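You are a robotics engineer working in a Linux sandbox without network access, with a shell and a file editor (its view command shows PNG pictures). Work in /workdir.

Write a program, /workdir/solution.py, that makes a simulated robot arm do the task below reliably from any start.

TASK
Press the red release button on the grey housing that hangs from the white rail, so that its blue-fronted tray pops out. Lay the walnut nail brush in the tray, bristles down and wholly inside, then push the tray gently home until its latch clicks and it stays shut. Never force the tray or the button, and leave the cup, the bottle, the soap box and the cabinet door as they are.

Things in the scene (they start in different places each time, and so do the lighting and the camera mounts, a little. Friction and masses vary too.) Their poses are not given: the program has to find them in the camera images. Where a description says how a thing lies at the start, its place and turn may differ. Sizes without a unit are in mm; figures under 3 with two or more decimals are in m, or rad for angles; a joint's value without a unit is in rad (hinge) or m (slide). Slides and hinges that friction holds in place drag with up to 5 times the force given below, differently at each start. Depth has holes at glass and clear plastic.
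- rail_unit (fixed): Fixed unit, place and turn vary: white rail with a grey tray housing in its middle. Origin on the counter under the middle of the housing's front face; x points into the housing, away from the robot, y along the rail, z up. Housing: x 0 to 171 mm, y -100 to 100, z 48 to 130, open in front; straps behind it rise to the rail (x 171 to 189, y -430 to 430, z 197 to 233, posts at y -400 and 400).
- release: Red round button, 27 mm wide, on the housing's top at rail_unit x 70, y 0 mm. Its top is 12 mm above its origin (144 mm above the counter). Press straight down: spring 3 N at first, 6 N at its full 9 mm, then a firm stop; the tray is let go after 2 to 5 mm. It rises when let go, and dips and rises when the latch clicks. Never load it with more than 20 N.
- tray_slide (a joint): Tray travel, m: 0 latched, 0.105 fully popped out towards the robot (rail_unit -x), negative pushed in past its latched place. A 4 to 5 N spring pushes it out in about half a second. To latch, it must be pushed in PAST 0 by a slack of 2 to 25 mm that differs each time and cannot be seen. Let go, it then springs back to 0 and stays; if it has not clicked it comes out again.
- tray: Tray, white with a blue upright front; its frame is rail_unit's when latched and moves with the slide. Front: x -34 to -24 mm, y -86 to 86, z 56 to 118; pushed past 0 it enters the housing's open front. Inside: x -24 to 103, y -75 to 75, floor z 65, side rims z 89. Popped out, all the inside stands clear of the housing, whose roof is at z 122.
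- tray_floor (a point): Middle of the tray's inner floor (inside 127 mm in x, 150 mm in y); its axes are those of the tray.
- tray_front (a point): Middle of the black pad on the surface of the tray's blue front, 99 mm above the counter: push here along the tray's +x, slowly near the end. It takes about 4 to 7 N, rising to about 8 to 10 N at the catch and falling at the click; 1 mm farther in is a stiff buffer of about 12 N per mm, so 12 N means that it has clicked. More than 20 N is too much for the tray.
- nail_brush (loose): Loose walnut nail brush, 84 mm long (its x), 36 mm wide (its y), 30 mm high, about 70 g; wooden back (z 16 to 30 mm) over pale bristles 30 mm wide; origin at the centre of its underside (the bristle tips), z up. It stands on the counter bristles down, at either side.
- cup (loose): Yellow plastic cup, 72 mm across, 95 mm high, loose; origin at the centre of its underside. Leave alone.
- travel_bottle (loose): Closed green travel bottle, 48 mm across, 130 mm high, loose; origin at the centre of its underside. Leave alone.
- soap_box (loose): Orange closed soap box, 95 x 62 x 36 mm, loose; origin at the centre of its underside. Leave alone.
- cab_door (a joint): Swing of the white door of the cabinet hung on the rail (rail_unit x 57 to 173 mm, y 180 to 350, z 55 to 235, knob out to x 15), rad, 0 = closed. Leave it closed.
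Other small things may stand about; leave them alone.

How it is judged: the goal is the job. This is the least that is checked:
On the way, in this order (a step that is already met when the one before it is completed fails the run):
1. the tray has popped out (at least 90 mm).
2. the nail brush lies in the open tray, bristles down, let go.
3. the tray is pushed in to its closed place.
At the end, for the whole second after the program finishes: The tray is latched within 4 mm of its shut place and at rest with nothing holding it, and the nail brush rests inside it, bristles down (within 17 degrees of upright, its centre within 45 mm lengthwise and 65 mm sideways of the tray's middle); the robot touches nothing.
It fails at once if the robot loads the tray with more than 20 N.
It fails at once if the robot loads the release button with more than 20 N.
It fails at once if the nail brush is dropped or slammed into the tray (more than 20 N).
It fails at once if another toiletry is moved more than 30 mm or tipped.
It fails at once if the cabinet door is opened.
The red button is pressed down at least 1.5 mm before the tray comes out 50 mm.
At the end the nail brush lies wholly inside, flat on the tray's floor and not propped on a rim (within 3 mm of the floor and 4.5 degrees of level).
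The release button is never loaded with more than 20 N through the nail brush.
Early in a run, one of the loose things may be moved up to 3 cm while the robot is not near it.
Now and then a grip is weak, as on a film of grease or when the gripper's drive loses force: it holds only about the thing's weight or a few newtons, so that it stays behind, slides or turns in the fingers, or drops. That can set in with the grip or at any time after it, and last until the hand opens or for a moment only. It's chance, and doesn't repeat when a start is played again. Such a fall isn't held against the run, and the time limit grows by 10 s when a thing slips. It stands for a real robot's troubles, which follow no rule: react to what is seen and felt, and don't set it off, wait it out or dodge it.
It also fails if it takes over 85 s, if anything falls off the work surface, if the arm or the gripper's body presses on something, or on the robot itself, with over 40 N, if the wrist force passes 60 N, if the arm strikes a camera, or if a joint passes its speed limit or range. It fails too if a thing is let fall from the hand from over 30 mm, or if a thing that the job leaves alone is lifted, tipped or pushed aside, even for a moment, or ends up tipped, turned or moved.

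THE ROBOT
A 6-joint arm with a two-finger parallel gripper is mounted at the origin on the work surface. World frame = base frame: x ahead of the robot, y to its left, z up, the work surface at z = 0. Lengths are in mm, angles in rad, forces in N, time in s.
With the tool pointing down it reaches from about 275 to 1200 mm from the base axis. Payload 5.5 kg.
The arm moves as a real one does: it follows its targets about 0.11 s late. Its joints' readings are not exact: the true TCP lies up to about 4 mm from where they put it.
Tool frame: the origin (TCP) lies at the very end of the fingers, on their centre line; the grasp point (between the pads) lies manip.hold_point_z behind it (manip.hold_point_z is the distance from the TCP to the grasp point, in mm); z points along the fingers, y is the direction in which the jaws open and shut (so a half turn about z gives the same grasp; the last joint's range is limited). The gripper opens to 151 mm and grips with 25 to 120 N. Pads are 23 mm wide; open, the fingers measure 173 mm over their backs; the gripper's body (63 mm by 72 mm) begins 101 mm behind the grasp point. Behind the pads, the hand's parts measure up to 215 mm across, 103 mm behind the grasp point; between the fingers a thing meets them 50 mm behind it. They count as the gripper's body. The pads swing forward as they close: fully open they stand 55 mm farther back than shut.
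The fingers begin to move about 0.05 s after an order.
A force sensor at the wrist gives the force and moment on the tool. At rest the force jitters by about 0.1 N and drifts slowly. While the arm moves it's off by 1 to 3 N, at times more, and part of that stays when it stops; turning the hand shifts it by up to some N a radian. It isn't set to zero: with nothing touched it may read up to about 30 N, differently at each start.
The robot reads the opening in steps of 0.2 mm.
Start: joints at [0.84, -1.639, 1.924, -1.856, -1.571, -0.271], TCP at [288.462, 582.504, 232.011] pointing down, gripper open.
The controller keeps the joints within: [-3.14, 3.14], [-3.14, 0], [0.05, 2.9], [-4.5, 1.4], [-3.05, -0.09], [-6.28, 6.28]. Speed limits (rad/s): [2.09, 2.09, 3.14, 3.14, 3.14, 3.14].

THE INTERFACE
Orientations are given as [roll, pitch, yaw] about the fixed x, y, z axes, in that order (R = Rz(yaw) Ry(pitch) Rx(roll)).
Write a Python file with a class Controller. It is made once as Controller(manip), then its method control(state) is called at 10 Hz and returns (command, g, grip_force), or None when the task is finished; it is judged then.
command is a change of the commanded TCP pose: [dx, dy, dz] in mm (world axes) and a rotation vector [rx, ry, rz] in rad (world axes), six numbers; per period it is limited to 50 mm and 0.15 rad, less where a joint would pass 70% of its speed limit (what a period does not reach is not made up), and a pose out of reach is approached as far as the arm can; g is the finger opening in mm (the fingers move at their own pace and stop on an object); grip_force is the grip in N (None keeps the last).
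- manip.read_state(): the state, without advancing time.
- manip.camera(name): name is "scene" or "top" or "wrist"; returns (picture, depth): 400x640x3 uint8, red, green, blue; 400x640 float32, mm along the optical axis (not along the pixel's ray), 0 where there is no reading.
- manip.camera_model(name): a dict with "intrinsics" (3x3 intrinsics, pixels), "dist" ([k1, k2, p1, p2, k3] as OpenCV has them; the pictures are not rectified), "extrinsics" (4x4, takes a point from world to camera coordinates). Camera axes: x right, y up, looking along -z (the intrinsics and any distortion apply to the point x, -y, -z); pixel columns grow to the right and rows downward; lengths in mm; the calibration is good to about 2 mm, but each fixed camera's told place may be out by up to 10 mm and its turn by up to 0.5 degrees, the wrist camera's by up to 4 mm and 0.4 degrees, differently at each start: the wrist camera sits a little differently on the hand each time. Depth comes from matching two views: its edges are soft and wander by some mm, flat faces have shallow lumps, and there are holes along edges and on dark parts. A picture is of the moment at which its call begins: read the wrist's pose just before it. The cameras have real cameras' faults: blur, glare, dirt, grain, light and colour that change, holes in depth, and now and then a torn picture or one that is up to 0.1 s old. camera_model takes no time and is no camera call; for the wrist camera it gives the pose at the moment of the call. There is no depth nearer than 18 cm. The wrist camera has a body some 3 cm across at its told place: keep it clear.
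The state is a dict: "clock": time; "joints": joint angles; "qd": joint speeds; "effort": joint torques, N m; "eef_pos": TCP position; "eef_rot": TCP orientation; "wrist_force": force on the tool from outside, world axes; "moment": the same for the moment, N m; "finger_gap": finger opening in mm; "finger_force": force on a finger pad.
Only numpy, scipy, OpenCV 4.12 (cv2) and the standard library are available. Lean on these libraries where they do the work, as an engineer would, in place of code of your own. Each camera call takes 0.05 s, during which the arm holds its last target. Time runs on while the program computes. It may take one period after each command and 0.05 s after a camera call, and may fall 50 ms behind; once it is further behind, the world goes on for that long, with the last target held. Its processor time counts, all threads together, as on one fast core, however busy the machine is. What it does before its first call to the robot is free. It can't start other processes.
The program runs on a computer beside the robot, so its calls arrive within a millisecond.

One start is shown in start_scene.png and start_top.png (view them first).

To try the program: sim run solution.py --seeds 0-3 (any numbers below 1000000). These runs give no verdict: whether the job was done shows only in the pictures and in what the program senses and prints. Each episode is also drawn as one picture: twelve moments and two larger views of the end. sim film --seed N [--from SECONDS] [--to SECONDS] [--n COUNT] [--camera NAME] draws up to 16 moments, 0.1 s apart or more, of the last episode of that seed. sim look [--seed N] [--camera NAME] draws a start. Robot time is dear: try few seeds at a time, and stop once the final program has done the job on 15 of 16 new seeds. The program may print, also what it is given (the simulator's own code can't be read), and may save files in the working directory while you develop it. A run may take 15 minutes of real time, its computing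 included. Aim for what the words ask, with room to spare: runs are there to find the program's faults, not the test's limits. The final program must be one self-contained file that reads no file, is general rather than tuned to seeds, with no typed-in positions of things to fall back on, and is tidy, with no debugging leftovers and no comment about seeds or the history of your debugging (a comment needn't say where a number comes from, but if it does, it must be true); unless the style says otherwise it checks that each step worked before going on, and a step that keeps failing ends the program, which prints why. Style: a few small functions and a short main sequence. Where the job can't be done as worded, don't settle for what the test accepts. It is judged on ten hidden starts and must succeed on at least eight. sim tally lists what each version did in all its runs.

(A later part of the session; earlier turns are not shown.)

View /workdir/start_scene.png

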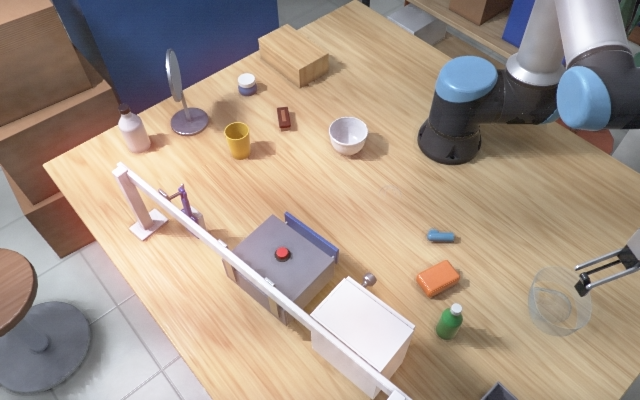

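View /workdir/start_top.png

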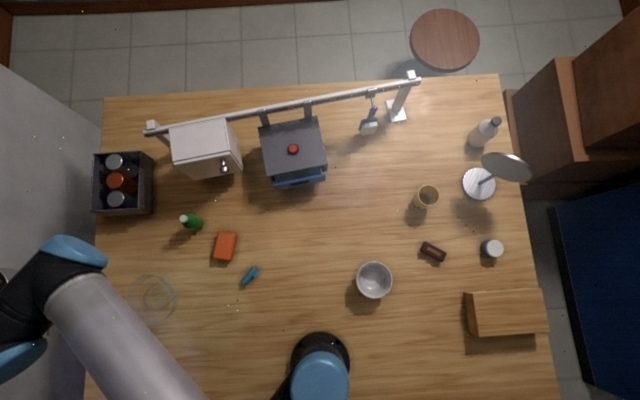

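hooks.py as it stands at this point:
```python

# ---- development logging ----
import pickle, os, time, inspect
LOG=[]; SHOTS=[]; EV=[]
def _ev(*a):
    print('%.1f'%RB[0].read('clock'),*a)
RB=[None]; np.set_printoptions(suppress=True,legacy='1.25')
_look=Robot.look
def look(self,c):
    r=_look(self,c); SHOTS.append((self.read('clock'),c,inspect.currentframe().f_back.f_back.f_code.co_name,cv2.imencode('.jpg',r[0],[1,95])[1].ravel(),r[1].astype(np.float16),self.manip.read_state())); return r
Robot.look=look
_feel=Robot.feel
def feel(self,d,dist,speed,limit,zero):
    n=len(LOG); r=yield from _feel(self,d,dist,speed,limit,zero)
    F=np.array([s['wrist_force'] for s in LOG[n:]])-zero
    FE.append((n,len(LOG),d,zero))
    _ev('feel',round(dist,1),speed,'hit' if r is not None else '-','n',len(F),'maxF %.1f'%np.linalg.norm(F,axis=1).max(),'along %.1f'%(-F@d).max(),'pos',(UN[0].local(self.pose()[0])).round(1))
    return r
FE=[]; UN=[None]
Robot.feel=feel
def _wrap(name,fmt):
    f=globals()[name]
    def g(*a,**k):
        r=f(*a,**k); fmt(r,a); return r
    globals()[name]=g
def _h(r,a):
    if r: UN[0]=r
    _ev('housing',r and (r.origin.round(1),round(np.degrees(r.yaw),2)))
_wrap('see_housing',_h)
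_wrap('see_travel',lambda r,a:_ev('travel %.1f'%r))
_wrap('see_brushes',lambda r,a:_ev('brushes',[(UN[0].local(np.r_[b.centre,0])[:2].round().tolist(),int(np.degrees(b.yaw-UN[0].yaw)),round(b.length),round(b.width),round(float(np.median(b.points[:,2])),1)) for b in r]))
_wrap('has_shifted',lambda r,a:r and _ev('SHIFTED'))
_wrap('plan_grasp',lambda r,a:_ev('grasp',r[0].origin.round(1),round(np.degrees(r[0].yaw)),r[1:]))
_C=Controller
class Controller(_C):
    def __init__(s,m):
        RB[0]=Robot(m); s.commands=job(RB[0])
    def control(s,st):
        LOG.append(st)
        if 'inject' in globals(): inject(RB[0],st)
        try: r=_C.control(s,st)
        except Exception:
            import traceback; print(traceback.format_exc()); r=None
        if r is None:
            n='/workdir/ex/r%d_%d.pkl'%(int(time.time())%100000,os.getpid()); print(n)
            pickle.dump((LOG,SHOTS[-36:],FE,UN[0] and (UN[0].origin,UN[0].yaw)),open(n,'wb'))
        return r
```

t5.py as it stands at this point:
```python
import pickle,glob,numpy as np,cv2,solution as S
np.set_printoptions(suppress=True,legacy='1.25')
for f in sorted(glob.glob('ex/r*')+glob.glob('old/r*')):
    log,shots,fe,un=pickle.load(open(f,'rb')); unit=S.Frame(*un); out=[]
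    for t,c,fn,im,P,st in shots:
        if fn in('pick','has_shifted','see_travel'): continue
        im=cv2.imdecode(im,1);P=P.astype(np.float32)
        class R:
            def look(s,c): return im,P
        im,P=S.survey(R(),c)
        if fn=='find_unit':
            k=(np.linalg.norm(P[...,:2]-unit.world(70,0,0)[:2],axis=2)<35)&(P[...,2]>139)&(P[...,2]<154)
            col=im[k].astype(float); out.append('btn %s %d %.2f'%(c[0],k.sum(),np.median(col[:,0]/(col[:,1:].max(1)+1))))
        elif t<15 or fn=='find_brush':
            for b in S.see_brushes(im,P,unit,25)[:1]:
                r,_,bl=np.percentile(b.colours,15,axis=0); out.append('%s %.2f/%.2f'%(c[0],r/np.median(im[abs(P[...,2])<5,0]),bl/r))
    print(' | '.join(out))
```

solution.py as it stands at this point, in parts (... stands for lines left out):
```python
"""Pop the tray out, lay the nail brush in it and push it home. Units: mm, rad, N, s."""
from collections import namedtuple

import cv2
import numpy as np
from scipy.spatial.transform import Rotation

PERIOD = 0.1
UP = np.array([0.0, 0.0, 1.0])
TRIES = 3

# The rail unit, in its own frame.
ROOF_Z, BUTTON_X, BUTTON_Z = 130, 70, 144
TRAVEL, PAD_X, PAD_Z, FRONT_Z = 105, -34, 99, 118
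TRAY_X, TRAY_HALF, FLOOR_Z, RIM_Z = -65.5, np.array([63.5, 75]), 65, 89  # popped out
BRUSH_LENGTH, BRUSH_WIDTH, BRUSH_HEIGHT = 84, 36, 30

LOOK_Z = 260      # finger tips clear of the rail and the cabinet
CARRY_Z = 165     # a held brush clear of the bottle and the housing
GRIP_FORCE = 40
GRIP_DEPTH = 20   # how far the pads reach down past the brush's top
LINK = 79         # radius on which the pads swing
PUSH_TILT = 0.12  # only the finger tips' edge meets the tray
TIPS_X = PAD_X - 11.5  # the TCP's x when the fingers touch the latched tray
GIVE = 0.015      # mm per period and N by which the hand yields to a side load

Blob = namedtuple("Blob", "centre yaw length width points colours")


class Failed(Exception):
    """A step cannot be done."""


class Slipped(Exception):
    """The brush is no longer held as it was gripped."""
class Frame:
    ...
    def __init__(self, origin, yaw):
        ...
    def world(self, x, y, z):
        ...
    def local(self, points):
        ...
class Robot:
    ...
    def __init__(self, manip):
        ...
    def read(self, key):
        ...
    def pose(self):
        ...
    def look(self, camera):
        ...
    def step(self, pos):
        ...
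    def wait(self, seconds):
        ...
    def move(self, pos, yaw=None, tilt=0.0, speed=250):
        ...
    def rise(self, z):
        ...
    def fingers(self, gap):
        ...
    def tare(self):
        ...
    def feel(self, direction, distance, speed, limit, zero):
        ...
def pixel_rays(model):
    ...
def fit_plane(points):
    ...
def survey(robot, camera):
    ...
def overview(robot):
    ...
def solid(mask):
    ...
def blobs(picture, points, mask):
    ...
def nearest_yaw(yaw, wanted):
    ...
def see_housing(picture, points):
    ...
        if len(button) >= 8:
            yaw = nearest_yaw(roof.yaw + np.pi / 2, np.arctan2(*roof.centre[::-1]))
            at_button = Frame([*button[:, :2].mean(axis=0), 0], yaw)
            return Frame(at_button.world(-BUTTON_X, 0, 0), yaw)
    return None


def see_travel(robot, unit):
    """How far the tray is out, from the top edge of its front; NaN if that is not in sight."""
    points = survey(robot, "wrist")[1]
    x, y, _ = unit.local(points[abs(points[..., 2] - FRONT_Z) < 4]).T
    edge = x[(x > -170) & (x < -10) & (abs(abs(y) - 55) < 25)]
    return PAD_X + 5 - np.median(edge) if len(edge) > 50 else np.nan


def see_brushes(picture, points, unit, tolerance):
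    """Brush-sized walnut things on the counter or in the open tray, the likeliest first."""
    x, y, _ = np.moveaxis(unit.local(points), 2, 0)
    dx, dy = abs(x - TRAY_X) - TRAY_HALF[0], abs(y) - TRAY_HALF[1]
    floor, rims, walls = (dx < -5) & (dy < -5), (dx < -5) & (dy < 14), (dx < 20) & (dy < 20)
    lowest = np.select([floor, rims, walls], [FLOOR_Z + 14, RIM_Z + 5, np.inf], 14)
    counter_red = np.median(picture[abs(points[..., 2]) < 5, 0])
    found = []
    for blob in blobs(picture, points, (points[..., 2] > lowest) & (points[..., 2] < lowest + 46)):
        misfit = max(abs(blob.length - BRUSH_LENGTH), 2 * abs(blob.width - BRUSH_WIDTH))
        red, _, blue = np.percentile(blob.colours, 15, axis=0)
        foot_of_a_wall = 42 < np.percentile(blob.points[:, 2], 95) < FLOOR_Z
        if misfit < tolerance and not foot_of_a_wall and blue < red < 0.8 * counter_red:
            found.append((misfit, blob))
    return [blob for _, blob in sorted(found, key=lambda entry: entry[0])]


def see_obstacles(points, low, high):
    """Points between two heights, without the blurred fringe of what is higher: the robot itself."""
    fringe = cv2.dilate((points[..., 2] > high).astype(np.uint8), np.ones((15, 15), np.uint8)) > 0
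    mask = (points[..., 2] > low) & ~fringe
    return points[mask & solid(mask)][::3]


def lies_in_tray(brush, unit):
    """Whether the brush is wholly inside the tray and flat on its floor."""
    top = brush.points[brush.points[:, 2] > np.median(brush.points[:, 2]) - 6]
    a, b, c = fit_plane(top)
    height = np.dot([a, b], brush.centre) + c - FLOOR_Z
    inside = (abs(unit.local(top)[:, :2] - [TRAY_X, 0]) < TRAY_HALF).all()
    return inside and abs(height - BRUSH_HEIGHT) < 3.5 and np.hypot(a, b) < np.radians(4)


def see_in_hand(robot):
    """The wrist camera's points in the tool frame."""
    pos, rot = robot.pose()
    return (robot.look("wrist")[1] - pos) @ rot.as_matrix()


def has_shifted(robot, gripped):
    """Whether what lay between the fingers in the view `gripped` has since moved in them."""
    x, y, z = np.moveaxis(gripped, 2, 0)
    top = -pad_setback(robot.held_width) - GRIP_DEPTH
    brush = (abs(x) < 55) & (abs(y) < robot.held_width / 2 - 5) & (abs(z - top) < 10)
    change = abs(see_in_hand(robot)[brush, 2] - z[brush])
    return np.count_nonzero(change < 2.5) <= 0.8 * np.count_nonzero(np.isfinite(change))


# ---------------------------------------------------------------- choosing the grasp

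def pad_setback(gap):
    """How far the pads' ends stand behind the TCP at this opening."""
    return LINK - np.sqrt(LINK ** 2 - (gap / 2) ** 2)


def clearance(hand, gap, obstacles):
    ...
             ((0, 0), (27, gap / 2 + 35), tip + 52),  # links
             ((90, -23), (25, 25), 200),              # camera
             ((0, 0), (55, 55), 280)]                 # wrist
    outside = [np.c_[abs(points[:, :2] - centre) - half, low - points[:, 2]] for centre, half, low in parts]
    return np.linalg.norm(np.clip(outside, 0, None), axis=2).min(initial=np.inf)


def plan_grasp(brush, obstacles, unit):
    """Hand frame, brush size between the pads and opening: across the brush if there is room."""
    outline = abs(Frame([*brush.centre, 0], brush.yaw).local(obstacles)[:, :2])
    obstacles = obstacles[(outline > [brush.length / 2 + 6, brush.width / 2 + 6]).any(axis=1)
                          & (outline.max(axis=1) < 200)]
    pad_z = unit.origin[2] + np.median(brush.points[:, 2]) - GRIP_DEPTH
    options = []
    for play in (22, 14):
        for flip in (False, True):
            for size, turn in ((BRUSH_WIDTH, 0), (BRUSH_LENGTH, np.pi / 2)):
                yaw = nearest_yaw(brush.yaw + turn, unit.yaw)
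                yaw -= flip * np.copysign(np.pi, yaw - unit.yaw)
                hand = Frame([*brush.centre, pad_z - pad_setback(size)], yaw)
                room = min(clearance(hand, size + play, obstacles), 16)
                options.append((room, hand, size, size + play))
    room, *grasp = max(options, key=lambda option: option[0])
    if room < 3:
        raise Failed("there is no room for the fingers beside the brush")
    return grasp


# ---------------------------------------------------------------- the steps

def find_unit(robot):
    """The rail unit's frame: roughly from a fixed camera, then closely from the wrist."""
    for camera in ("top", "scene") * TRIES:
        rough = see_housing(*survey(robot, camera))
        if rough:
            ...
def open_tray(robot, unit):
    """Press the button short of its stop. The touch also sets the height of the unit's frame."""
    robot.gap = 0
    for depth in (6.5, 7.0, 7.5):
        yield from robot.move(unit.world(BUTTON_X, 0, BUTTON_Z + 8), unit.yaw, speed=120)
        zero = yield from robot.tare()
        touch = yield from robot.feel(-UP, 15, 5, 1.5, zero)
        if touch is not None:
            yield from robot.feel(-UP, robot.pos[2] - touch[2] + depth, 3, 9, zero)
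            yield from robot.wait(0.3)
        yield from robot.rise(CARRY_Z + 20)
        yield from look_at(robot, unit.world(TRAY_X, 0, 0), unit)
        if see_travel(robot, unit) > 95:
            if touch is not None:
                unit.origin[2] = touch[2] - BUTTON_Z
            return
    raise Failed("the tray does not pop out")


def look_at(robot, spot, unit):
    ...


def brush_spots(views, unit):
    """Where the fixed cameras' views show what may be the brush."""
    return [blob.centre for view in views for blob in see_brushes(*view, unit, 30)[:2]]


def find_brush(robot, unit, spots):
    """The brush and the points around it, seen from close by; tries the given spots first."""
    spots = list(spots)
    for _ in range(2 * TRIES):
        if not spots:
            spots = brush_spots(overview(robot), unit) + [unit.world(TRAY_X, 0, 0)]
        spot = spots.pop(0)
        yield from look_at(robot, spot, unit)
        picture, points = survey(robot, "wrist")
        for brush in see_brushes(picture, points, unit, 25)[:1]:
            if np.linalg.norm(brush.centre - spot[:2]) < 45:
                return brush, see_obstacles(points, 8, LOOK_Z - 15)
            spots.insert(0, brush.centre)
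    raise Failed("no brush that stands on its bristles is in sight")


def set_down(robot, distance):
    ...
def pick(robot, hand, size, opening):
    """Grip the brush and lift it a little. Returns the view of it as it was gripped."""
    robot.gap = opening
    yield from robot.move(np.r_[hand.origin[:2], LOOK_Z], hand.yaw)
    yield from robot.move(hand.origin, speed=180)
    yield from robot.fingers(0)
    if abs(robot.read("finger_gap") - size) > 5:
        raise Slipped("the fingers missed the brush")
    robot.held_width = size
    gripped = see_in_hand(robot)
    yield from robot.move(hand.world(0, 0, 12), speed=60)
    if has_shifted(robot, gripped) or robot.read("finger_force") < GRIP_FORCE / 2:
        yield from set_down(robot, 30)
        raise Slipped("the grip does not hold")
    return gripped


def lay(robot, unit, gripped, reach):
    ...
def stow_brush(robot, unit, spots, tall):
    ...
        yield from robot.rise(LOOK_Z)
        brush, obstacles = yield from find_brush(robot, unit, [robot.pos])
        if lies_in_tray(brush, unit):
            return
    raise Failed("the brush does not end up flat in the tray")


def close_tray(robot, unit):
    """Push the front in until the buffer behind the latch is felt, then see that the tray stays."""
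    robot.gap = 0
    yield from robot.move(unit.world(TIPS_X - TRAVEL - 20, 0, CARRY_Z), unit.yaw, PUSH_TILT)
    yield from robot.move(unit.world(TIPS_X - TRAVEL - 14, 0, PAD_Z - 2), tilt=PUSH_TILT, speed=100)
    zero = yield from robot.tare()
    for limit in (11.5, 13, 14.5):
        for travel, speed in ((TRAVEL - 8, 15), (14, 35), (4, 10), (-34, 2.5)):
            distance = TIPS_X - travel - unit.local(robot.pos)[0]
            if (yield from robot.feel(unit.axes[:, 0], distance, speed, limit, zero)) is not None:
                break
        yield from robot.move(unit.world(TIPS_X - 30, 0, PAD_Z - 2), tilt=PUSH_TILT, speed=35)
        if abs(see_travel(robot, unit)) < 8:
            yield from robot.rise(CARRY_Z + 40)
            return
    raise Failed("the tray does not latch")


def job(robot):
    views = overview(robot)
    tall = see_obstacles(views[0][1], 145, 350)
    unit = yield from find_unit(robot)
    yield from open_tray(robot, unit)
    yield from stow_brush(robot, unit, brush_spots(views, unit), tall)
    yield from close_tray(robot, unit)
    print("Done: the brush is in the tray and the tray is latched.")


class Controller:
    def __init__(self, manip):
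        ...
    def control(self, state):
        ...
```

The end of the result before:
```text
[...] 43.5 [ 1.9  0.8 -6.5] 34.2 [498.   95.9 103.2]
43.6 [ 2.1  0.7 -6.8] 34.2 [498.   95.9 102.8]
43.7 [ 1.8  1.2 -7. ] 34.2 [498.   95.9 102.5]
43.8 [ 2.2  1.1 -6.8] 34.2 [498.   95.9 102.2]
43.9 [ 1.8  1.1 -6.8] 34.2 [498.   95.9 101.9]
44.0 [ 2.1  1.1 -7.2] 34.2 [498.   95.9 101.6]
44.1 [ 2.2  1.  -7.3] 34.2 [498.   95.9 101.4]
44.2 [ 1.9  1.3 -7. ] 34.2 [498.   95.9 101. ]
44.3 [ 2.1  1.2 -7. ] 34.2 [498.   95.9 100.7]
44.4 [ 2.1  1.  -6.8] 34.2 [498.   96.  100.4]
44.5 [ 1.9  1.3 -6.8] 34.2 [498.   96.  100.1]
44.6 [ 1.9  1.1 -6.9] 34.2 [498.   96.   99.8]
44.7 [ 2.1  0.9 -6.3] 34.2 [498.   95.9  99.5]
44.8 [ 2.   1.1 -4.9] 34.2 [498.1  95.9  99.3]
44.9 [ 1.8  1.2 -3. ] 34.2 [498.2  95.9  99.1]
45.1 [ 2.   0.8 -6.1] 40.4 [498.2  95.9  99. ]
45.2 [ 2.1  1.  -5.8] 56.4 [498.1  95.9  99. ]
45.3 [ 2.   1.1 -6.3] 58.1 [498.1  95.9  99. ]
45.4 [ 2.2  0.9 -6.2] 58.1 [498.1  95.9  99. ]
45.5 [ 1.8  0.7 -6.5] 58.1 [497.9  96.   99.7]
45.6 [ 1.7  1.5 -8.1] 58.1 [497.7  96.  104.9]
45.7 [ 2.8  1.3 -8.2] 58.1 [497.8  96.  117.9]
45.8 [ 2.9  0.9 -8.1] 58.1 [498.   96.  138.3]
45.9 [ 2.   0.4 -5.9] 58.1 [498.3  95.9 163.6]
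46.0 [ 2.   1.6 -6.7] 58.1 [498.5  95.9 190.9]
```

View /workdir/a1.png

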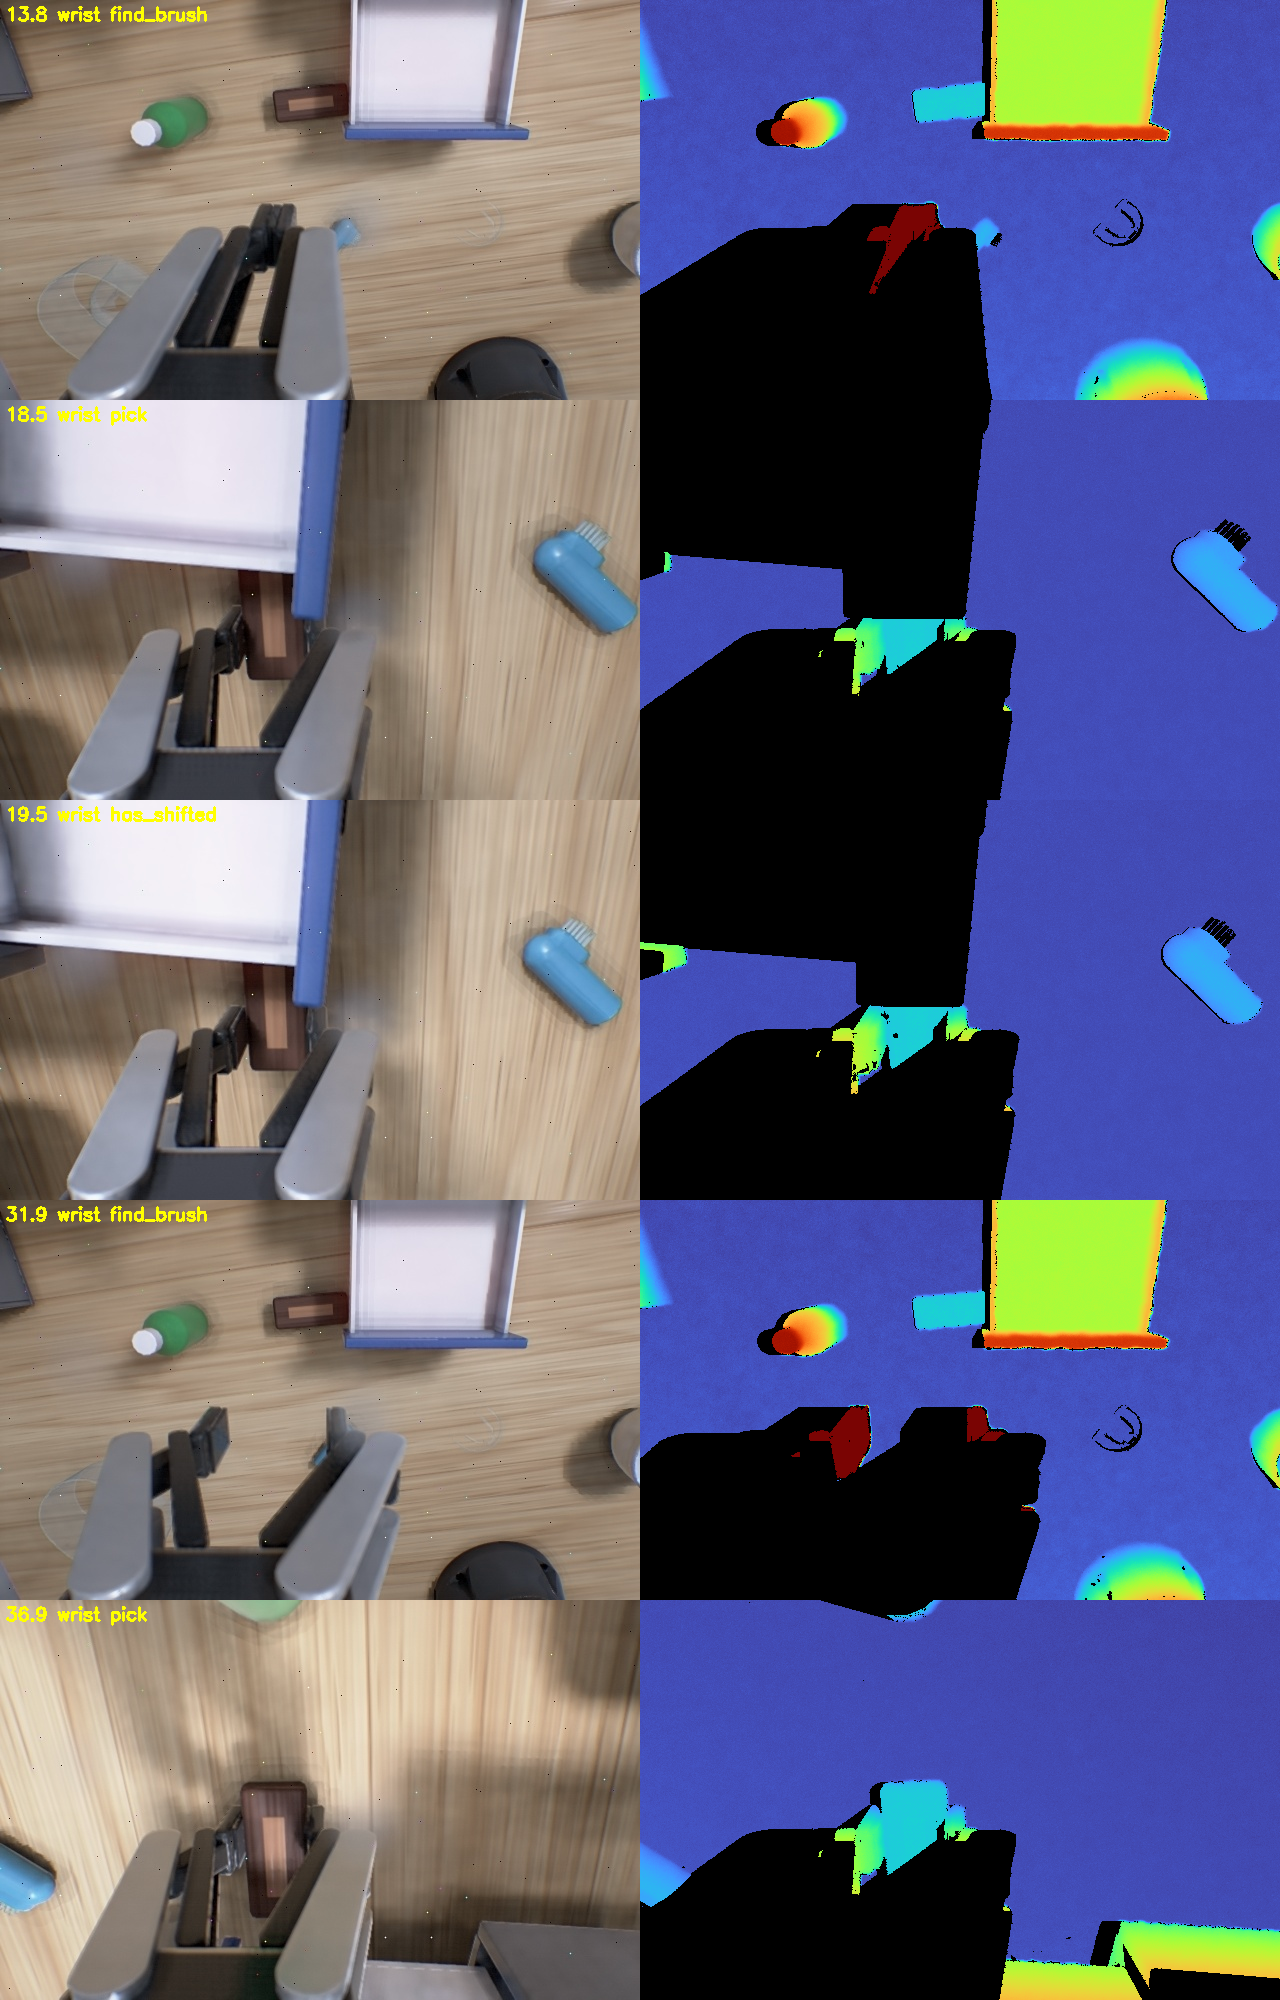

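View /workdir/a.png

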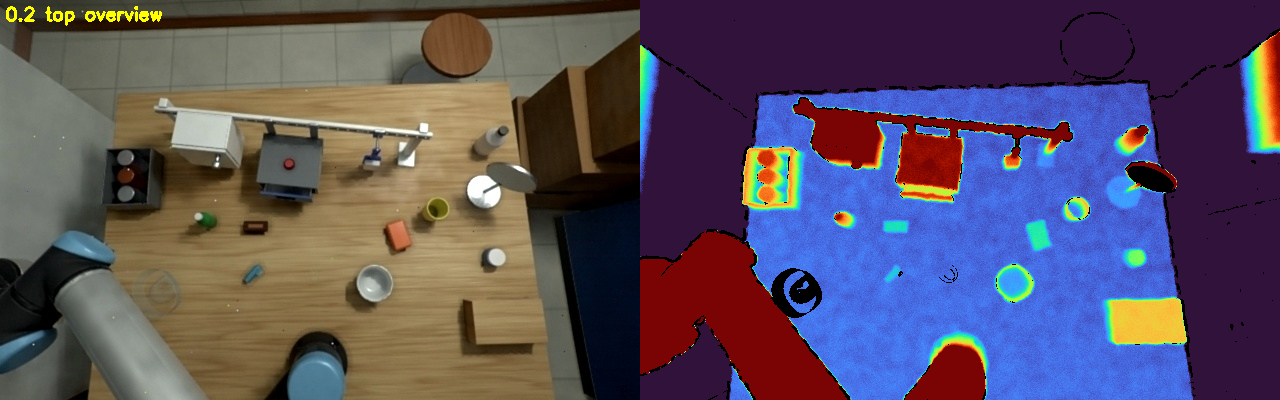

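```bash
cd /workdir; cp solution.py v2.py; python3 - <<'E'
s=open('solution.py').read()
def rep(a,b):
    global s
    assert s.count(a)==1,a
    s=s.replace(a,b)
def between(a,b,new):
    global s
    i=s.index(a); j=s.index(b,i); s=s[:i]+new+s[j:]
rep('''BRUSH_LENGTH, BRUSH_WIDTH''','''FOOTPRINT = (PAD_X - TRAVEL, -100), (171, 100)  # corners of the housing with the tray out
BRUSH_LENGTH, BRUSH_WIDTH''')
between("def see_brushes","def see_obstacles",'''def see_brushes(picture, points, unit, tolerance):
    """Brush-sized walnut things on the counter or in the open tray, the likeliest first."""
    x, y, _ = np.moveaxis(unit.local(points), 2, 0)
    z, past_rim = points[..., 2], abs(y) - TRAY_HALF[1]
    on_counter = (z > 14) & (z < 52)
    in_tray = ((abs(x - TRAY_X) < TRAY_HALF[0] - 5) & (past_rim < 14) & (z < ROOF_Z + 10)
               & (z > np.where(past_rim < -5, FLOOR_Z + 14, RIM_Z + 5)))
    counter_red = np.median(picture[abs(z) < 5, 0])
    found = []
    for blob in blobs(picture, points, on_counter | in_tray):
        misfit = max(abs(blob.length - BRUSH_LENGTH), 2 * abs(blob.width - BRUSH_WIDTH))
        red, _, blue = np.percentile(blob.colours, 15, axis=0)
        foot_of_a_wall = 42 < np.percentile(blob.points[:, 2], 95) < FLOOR_Z
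        if misfit < tolerance and not foot_of_a_wall and blue / 1.2 < red < 0.8 * counter_red:
            found.append((misfit, blob))
    return [blob for _, blob in sorted(found, key=lambda entry: entry[0])]


''')
rep("choosing the grasp","planning")
between("def plan_grasp","# ---------------------------------------------------------------- the steps",'''def from_unit(spot, unit):
    """The shortest way, seen from above, from the housing or its popped-out tray to the spot."""
    local = unit.local(np.r_[spot[:2], 0])[:2]
    return unit.axes[:, :2] @ (local - np.clip(local, *FOOTPRINT))


def plan_grasp(brush, obstacles, unit):
    """The roomiest grasp; across the brush, well open and with little turning if that will do."""
    pad_z = unit.origin[2] + np.median(brush.points[:, 2]) - GRIP_DEPTH
    options = []
    for play, flip, ends in product((22, 14), (False, True), (False, True)):
        size = BRUSH_LENGTH if ends else BRUSH_WIDTH
        yaw = nearest_yaw(brush.yaw + ends * np.pi / 2, unit.yaw)
        yaw -= flip * np.copysign(np.pi, yaw - unit.yaw)
        hand = Frame([*brush.centre, pad_z - pad_setback(size)], yaw)
        options.append((clearance(hand, size + play, obstacles), Grasp(hand, size, size + play)))
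    room, grasp = max(options, key=lambda option: min(option[0], 16) // 4)
    if room < 4:
        raise Failed("there is no room for the fingers beside the brush")
    return grasp


def plan_aside(grasp, obstacles, unit):
    """The nearest hand frame at which the brush can stand well clear of the tray, or None."""
    shifts = [unit.axes @ [x, y, 0] for x in range(-20, 81, 10) for y in range(-150, 151, 10)]
    for shift in sorted(shifts, key=np.linalg.norm):
        hand = Frame(grasp.hand.origin + shift, grasp.hand.yaw)
        if (np.linalg.norm(from_unit(hand.origin, unit)) > HAND_ROOM + 10
                and (np.linalg.norm(obstacles[:, :2] - hand.origin[:2], axis=1) > BRUSH_ROOM + 8).all()
                and clearance(hand, grasp.opening, obstacles) > 12):
            return hand
    return None


''')
rep('''from collections import namedtuple
''','''from collections import namedtuple
from itertools import product
''')
rep('''points colours")
''','''points colours")
Grasp = namedtuple("Grasp", "hand size opening")  # TCP frame, brush size between the pads, gap
''')
rep('''GRIP_FORCE = 40
''','''BRUSH_ROOM, HAND_ROOM = 50, 65  # from a brush's centre: room to lift it, and to grasp it
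GRIP_FORCE = 40
''')
between("def find_brush","def close_tray",'''def find_brush(robot, unit, spots, tall):
    """The brush and the points of the things around it, from close by; tries the given spots first."""
    spots = list(spots)
    for _ in range(2 * TRIES):
        spots = spots or brush_spots(overview(robot), unit) + [unit.world(TRAY_X, 0, 0)]
        spot = spots.pop(0)
        yield from look_at(robot, spot, unit)
        picture, points = survey(robot, "wrist")
        brushes = see_brushes(picture, points, unit, 25)
        if brushes and np.linalg.norm(brushes[0].centre - spot[:2]) < 45:
            return brushes[0], around(brushes[0], np.r_[see_obstacles(points, 8, LOOK_Z - 15), tall])
        spots = [brush.centre for brush in brushes[:1]] + spots
    raise Failed("no brush that stands on its bristles is in sight")


def set_down(robot, distance):
    """Lower the held brush by feel. Returns whether it met something."""
    zero = yield from robot.tare()
    return (yield from robot.feel(-UP, distance, 3, 2, zero)) is not None


def pick(robot, grasp):
    """Grip the brush and lift it a little. Returns the view of it as it was gripped."""
    robot.gap = grasp.opening
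    yield from robot.move(np.r_[grasp.hand.origin[:2], LOOK_Z], grasp.hand.yaw)
    yield from robot.move(grasp.hand.origin, speed=180)
    yield from robot.fingers(0)
    if abs(robot.read("finger_gap") - grasp.size) > 5:
        raise Slipped("the fingers missed the brush")
    robot.held_width = grasp.size
    gripped = see_in_hand(robot)
    yield from robot.move(grasp.hand.world(0, 0, 10), speed=60)
    if has_shifted(robot, gripped) or robot.read("finger_force") < GRIP_FORCE / 2:
        yield from set_down(robot, 10)
        raise Slipped("the grip does not hold")
    return gripped


def lay(robot, unit, goal, gripped):
    """Carry the brush until the hand is at the frame `goal`, the last bit by feel."""
    yield from robot.rise(CARRY_Z)
    x, y, _ = unit.local(robot.pos)
    if x > TRAY_X:  # first away from the rail and the cabinet
        yield from robot.move(unit.world(TRAY_X, y, CARRY_Z))
    yield from robot.move(np.r_[goal.origin[:2], CARRY_Z], goal.yaw)
    for above in (32, 18, 6):
        yield from robot.move(goal.world(0, 0, above), speed=120)
        if has_shifted(robot, gripped):
            break  # it may hang lower now
    if not (yield from set_down(robot, above + 30)):
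        raise Failed("nothing is felt under the brush")


def transfer(robot, unit, grasp, goal, draw_out=None):
    """One try at moving the brush; ends with the hand open and above it."""
    try:
        gripped = yield from pick(robot, grasp)
        if draw_out is not None:
            yield from robot.move(robot.pos + draw_out, speed=60)
        yield from lay(robot, unit, goal, gripped)
    except Slipped as why:
        print(f"Looking for the brush again: {why}.")
    yield from robot.fingers(grasp.opening)
    yield from robot.rise(LOOK_Z)


def clear_the_way(robot, unit, spots, tall):
    """Set the brush aside if the tray would pop out over it. Returns where to look for it."""
    if spots and np.linalg.norm(from_unit(spots[0], unit)) > HAND_ROOM + 50:
        return spots
    for _ in range(TRIES):
        brush, obstacles = yield from find_brush(robot, unit, spots, tall)
        if np.linalg.norm(from_unit(brush.centre, unit)) > HAND_ROOM:
            return [brush.centre]
        grasp = plan_grasp(brush, obstacles, unit)
        goal = plan_aside(grasp, obstacles, unit)
        if goal is None:
            return [brush.centre]  # it may still be possible to draw it out later
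        yield from transfer(robot, unit, grasp, goal)
        spots = [robot.pos]
    raise Failed("the brush stays in the tray's way")


def stow_brush(robot, unit, spots, tall):
    """Pick the brush from wherever it is until it is seen lying flat in the tray."""
    brush, obstacles = yield from find_brush(robot, unit, spots, tall)
    for _ in range(TRIES + 1):
        away, draw_out = from_unit(brush.centre, unit), None
        if 0 < np.linalg.norm(away) < BRUSH_ROOM:  # the tray or the housing may overhang it
            draw_out = away * (BRUSH_ROOM / np.linalg.norm(away) - 1)
            obstacles = np.r_[obstacles, obstacles - draw_out]
        grasp = plan_grasp(brush, obstacles, unit)
        on_counter = np.median(brush.points[:, 2]) < FLOOR_Z
        height = unit.local(grasp.hand.origin)[2] + (FLOOR_Z if on_counter else 0)
        yield from transfer(robot, unit, grasp, Frame(unit.world(TRAY_X, 0, height), unit.yaw), draw_out)
        brush, obstacles = yield from find_brush(robot, unit, [robot.pos], tall)
        if lies_in_tray(brush, unit):
            return
    raise Failed("the brush does not end up flat in the tray")


''')
rep('''def lies_in_tray''','''def around(brush, points):
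    """Those of the points that are near the brush but not part of it."""
    offset = abs(Frame([*brush.centre, 0], brush.yaw).local(points)[:, :2])
    own = (offset < [brush.length / 2 + 6, brush.width / 2 + 6]).all(axis=1)
    own &= points[:, 2] < brush.points[:, 2].max() + 6
    return points[~own & (offset.max(axis=1) < 300)]


def lies_in_tray''')
rep('''    yield from open_tray(robot, unit)
    yield from stow_brush(robot, unit, brush_spots(views, unit), tall)''','''    spots = yield from clear_the_way(robot, unit, brush_spots(views, unit), tall)
    yield from open_tray(robot, unit)
    yield from stow_brush(robot, unit, spots, tall)''')
rep('''    robot.gap = 0
    for depth in (6.5, 7.0, 7.5):
''','''    robot.gap = 0
    yield from robot.move(unit.world(BUTTON_X, 0, LOOK_Z), unit.yaw)
    for depth in (6.5, 7.0, 7.5):
''')
open('solution.py','w').write(s)
h=open('hooks.py').read()
h=h.replace("r[0].origin.round(1),round(np.degrees(r[0].yaw)),r[1:]))","r[0].origin.round(1),round(np.degrees(r[0].yaw)),r[1:]))\n_wrap('plan_aside',lambda r,a:_ev('aside',r and UN[0].local(r.origin).round()))")
open('hooks.py','w').write(h)
E
cat > t6.py <<'E'
import pickle,glob,numpy as np,cv2,solution as S
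np.set_printoptions(suppress=True,legacy='1.25')
for f in sorted(glob.glob('ex/r*')+glob.glob('old/r*')):
    log,shots,fe,un=pickle.load(open(f,'rb')); unit=S.Frame(*un); out=[]; tall=None
    for t,c,fn,im,P,st in shots:
        if fn in('pick','has_shifted','see_travel','find_unit'): continue
        im=cv2.imdecode(im,1);P=P.astype(np.float32)
        class R:
            def look(s,c): return im,P
        im,P=S.survey(R(),c)
        if tall is None: tall=S.see_obstacles(P,145,350)
        bs=S.see_brushes(im,P,unit,25 if c=='wrist' else 30)
        o=c[0]+str([(*unit.local(np.r_[b.centre,0])[:2].round().astype(int).tolist(),round(b.length),round(b.width)) for b in bs])
        if c=='wrist' and bs:
            try: g=S.plan_grasp(bs[0],S.around(bs[0],np.r_[S.see_obstacles(P,8,245),tall]),unit); o+='g%d/%d@%d'%(g.size,g.opening,np.degrees(g.hand.yaw))
            except S.Failed: o+='NOROOM'
            o+='IN' if S.lies_in_tray(bs[0],unit) else ''
        out.append(o)
    print(f[-15:],' '.join(out))
E
python3 t6.py
```

```text
20807_25534.pkl t[(-119, -316, 88, 37), (-270, 159, 64, 29)] s[] w[(-100, -315, 86, 38)]g36/58@-78 w[(-66, -1, 86, 38)]g36/58@-2IN
20810_25532.pkl t[(0, -265, 87, 43)] s[] w[(-29, -258, 87, 38)]g36/58@-18 w[(-65, -1, 87, 37)]g36/58@-4IN
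20811_25533.pkl t[(-133, 341, 89, 41)] s[(-144, 348, 92, 39)] w[(-147, 333, 87, 38)]g36/58@22 w[(-66, 1, 87, 36)]g36/58@-4IN
20815_25536.pkl t[(-119, 411, 89, 41)] s[(-110, 411, 91, 45)] w[(-104, 416, 86, 38)]g36/58@-24 w[(-67, 1, 87, 37)]g36/58@4IN
20907_32655.pkl t[(-70, 455, 91, 41)] s[(-69, 458, 87, 44)] w[(-60, 430, 87, 38)]g36/58@-92 w[(-66, 4, 86, 37)]g36/58@-6IN
20908_32624.pkl t[(-104, -254, 85, 43)] s[(-115, -257, 92, 39), (-299, 254, 60, 30)] w[(-93, -258, 86, 37)]g36/58@74 w[(-65, -2, 87, 36)]g36/58@5IN
20909_32718.pkl t[(-101, 328, 81, 39), (-299, 186, 62, 25)] s[(-102, 315, 89, 39)] w[(-108, 345, 86, 38)]g36/58@-3 w[(-65, -3, 88, 38)]g36/58@-7IN
/r20920_717.pkl t[(89, -377, 85, 42)] s[] w[(72, -375, 86, 37)]g36/58@-130 w[(-66, 1, 87, 37)]g36/58@-6IN
21133_13321.pkl t[(-74, -447, 89, 39)] s[] w[(-79, -457, 87, 39)]g36/58@-90 w[(-61, 2, 87, 37)]g36/58@-12IN
21139_13323.pkl t[(-148, 486, 86, 44)] s[(-148, 485, 86, 43)] w[(-126, 462, 87, 40)]g36/58@-58 w[(-70, 18, 88, 37)]g36/58@2IN
21163_13319.pkl t[(-64, -286, 87, 41)] s[(-83, -303, 98, 38)] w[(-79, -328, 88, 38)]g36/58@37 w[(-63, -3, 86, 37)]g36/58@-4IN
21188_13318.pkl t[(-131, 102, 80, 36)] s[(-139, 100, 93, 43)] t[] s[(-122, 121, 84, 43)] w[(-114, 122, 81, 39)]g36/58@-92 w[(-115, 122, 82, 39)]g36/58@-93 w[(-66, 4, 86, 37)]g36/58@-7IN
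20387_13928.pkl t[(-121, -315, 88, 37), (-268, 161, 64, 29)] t[(-99, -315, 85, 39)] s[(-92, -319, 87, 41)] w[(-103, -314, 87, 39)]g36/58@-78
20391_13927.pkl t[(1, -265, 87, 42)] t[] s[(-22, -266, 84, 47)] w[] w[(-28, -257, 87, 37)]g36/58@-18
20469_13926.pkl t[(18, -356, 90, 42)] t[(38, -362, 91, 40)] s[(37, -363, 97, 41)] w[(39, -363, 86, 39)]g36/58@-121 w[(9, -394, 87, 39)]g36/58@57 w[] w[] t[] s[] w[] w[] w[] t[] s[(100, -626, 55, 43)] w[]
20474_13925.pkl t[(-84, 435, 88, 38)] t[(-62, 426, 87, 40), (-94, -298, 95, 33)] s[(-62, 431, 85, 41)] w[(-62, 430, 86, 39)]g36/58@-62 w[(-46, 390, 86, 39)]g36/58@-62 w[] w[] t[(-134, 130, 86, 37)] s[] w[] t[(-136, 130, 93, 37)] s[] w[] t[(-136, 130, 91, 36)] s[] w[] w[]
```

```bash
cd /workdir; sed -i 's/red, _, blue = np.percentile(blob.colours, 15, axis=0)/red, _, blue = np.median(blob.colours, axis=0)/; s/red < 0.8 \* counter_red/red < 0.85 * counter_red/' solution.py; python3 t6.py; sed -i 's/np.percentile(b.colours,15,axis=0)/np.median(b.colours,axis=0)/' t5.py; python3 t5.py | sed 's/btn [tw] [0-9]* [0-9.]* |//g'
cat solution.py hooks.py > dev.py; sim run dev.py --seeds 15 | grep -v -E "feel (22|83|10.0)|housing"
(cat solution.py hooks.py; echo '
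def clear_the_way(robot, unit, spots, tall):
    return spots
    yield') > devi.py;  cp $(ls -t pics/*_15.png | head -1) f.png; sim run devi.py --seeds 15 | grep -v -E "feel (22|83|10.0)|housing"
```

View /workdir/f.png

```text
20807_25534.pkl t[(-119, -316, 88, 37)] s[] w[(-100, -315, 86, 38)]g36/58@-78 w[(-66, -1, 86, 38)]g36/58@-2IN
20810_25532.pkl t[(0, -265, 87, 43)] s[] w[(-29, -258, 87, 38)]g36/58@-18 w[(-65, -1, 87, 37)]g36/58@-4IN
20811_25533.pkl t[(-133, 341, 89, 41)] s[(-144, 348, 92, 39)] w[(-147, 333, 87, 38)]g36/58@22 w[(-66, 1, 87, 36)]g36/58@-4IN
20815_25536.pkl t[(-119, 411, 89, 41)] s[(-110, 411, 91, 45)] w[(-104, 416, 86, 38)]g36/58@-24 w[(-67, 1, 87, 37)]g36/58@4IN
20907_32655.pkl t[(-70, 455, 91, 41)] s[(-69, 458, 87, 44)] w[(-60, 430, 87, 38)]g36/58@-92 w[(-66, 4, 86, 37)]g36/58@-6IN
20908_32624.pkl t[(-104, -254, 85, 43)] s[(-115, -257, 92, 39), (-299, 254, 60, 30)] w[(-93, -258, 86, 37)]g36/58@74 w[(-65, -2, 87, 36)]g36/58@5IN
20909_32718.pkl t[(-101, 328, 81, 39), (-299, 186, 62, 25)] s[(-102, 315, 89, 39)] w[(-108, 345, 86, 38)]g36/58@-3 w[(-65, -3, 88, 38)]g36/58@-7IN
/r20920_717.pkl t[(89, -377, 85, 42)] s[] w[(72, -375, 86, 37)]g36/58@-130 w[(-66, 1, 87, 37)]g36/58@-6IN
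21133_13321.pkl t[(-74, -447, 89, 39)] s[] w[(-79, -457, 87, 39)]g36/58@-90 w[(-61, 2, 87, 37)]g36/58@-12IN
21139_13323.pkl t[(-148, 486, 86, 44)] s[(-148, 485, 86, 43)] w[(-126, 462, 87, 40)]g36/58@-58 w[(-70, 18, 88, 37)]g36/58@2IN
21163_13319.pkl t[(-64, -286, 87, 41)] s[(-83, -303, 98, 38)] w[(-79, -328, 88, 38)]g36/58@37 w[(-63, -3, 86, 37)]g36/58@-4IN
21188_13318.pkl t[(-131, 102, 80, 36)] s[(-139, 100, 93, 43)] t[] s[(-122, 121, 84, 43)] w[(-114, 122, 81, 39)]g36/58@-92 w[(-115, 122, 82, 39)]g36/58@-93 w[(-66, 4, 86, 37)]g36/58@-7IN
20387_13928.pkl t[(-121, -315, 88, 37)] t[(-99, -315, 85, 39)] s[(-92, -319, 87, 41)] w[(-103, -314, 87, 39)]g36/58@-78
20391_13927.pkl t[(1, -265, 87, 42)] t[] s[(-22, -266, 84, 47)] w[] w[(-28, -257, 87, 37)]g36/58@-18
20469_13926.pkl t[(18, -356, 90, 42)] t[(38, -362, 91, 40)] s[(37, -363, 97, 41)] w[(39, -363, 86, 39)]g36/58@-121 w[(9, -394, 87, 39)]g36/58@57 w[] w[] t[] s[(94, -631, 67, 48)] w[] w[] w[] t[] s[(100, -626, 55, 43)] w[]
20474_13925.pkl t[(-84, 435, 88, 38)] t[(-62, 426, 87, 40)] s[(-62, 431, 85, 41)] w[(-62, 430, 86, 39)]g36/58@-62 w[(-46, 390, 86, 39)]g36/58@-62 w[] w[] t[] s[] w[] t[] s[] w[] t[] s[] w[] w[]
t 0.49/0.24 |   w 0.56/0.72 | w 0.47/0.78
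t 0.38/0.53 |   w 0.51/0.60 | w 0.50/0.64
t 0.42/0.17 | s 0.54/0.67 |   w 0.56/0.77 | w 0.64/0.89
t 0.11/0.00 | s 0.49/0.62 |   w 0.45/0.59 | w 0.45/0.62
t 0.46/0.25 | s 0.56/0.66 |   w 0.52/0.67 | w 0.57/0.71
t 0.38/0.34 | s 0.45/0.47 |   w 0.54/0.71 | w 0.54/0.71
t 0.39/0.56 | s 0.62/0.67 |   w 0.47/0.65 | w 0.44/0.70
t 0.56/0.41 |   w 0.54/0.65 | w 0.57/0.71
t 0.68/0.45 |   w 0.66/0.65 | w 0.58/0.67
t 0.43/0.42 | s 0.57/0.58 |   w 0.56/0.78 | w 0.60/0.82
t 0.41/0.17 | s 0.56/0.57 |   w 0.56/0.62 | w 0.59/0.69
t 0.35/0.10 | s 0.60/0.78 |   s 0.58/0.80 | w 0.48/0.68 | w 0.48/0.68 | w 0.60/0.65
t 0.49/0.24 |   t 0.49/0.22 | s 0.58/0.60 | w 0.56/0.72
t 0.38/0.52 |   s 0.48/0.54 | w 0.50/0.60
t 0.50/0.27 |   t 0.48/0.29 | s 0.55/0.61 | w 0.55/0.67 | w 0.58/0.68
t 0.54/0.40 |   t 0.60/0.42 | s 0.72/0.48 | w 0.54/0.64 | w 0.53/0.64
seed 15: ran (71.35 s, 0.15 s of it while the program computed)
  peaks (forces smoothed over 0.04 s; joint_speed as a share of its limit): {'wrist_N': 13.19, 'joint_speed': 0.47}
  printed:
    3.6 brushes [([-132.0, 101.0], 96, 78, 36, 27.8)]
    3.6 brushes [([-140.0, 98.0], 94, 92, 45, 28.2)]
    5.2 brushes [([-115.0, 119.0], 96, 87, 37, 30.0)]
    5.2 grasp [467.  221.8   8. ] -92 (36, 58)
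    5.2 aside [-115.  179.    8.]
    18.6 feel 36 3 hit n 21 maxF 7.6 along 7.4 pos [-114.4  179.3    8.4]
    22.9 brushes [([-117.0, 179.0], 96, 87, 39, 30.1)]
    28.4 feel 15 5 hit n 19 maxF 3.3 along 3.0 pos [ 70.   -0.  143.3]
    30.6 feel 6.4 3 - n 22 maxF 4.7 along 4.5 pos [ 69.8  -0.1 137.7]
    33.0 travel 103.6
    34.5 brushes [([-116.0, 179.0], 96, 86, 39, 30.0)]
    34.5 grasp [473.8 280.6   7.5] -92 (36, 58)
    48.8 feel 36 3 hit n 21 maxF 7.5 along 7.2 pos [-65.3   0.   73.3]
    51.3 brushes [([-64.0, 4.0], 180, 86, 36, 95.0)]
    67.0 feel 38.0 2.5 hit n 83 maxF 13.2 along 12.3 pos [-30.4   0.6  97.1]
    69.0 travel -0.7
    Done: the brush is in the tray and the tray is latched.
    /workdir/ex/r21443_23886.pkl
seed 15 drawn, picture: /workdir/pics/film_29_15.png
1 run
seed 15: ran (51.8 s, 0.15 s of it while the program computed)
  peaks (forces smoothed over 0.04 s; joint_speed as a share of its limit): {'wrist_N': 13.17, 'joint_speed': 0.46}
  printed:
    3.5 brushes [([-132.0, 101.0], 96, 78, 36, 27.8)]
    3.5 brushes [([-140.0, 98.0], 94, 92, 45, 28.2)]
    8.1 feel 15 5 hit n 19 maxF 3.7 along 3.2 pos [ 70.   -0.  143.3]
    10.2 feel 6.4 3 - n 22 maxF 5.0 along 4.8 pos [ 69.8  -0.1 137.7]
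    12.7 travel 103.5
    13.8 brushes [([-116.0, 123.0], 97, 79, 38, 30.1)]
    13.9 grasp [466.5 225.1   7.6] -91 (36, 58)
    29.1 feel 36 3 hit n 21 maxF 7.6 along 7.2 pos [-65.3   0.   73.4]
    31.7 brushes [([-60.0, 5.0], 180, 86, 37, 95.0)]
    47.5 feel 38.0 2.5 hit n 83 maxF 13.2 along 12.3 pos [-30.4   0.7  97.1]
    49.5 travel -0.7
    Done: the brush is in the tray and the tray is latched.
    /workdir/ex/r21519_27544.pkl
seed 15 drawn, picture: /workdir/pics/film_30_15.png
1 run
```

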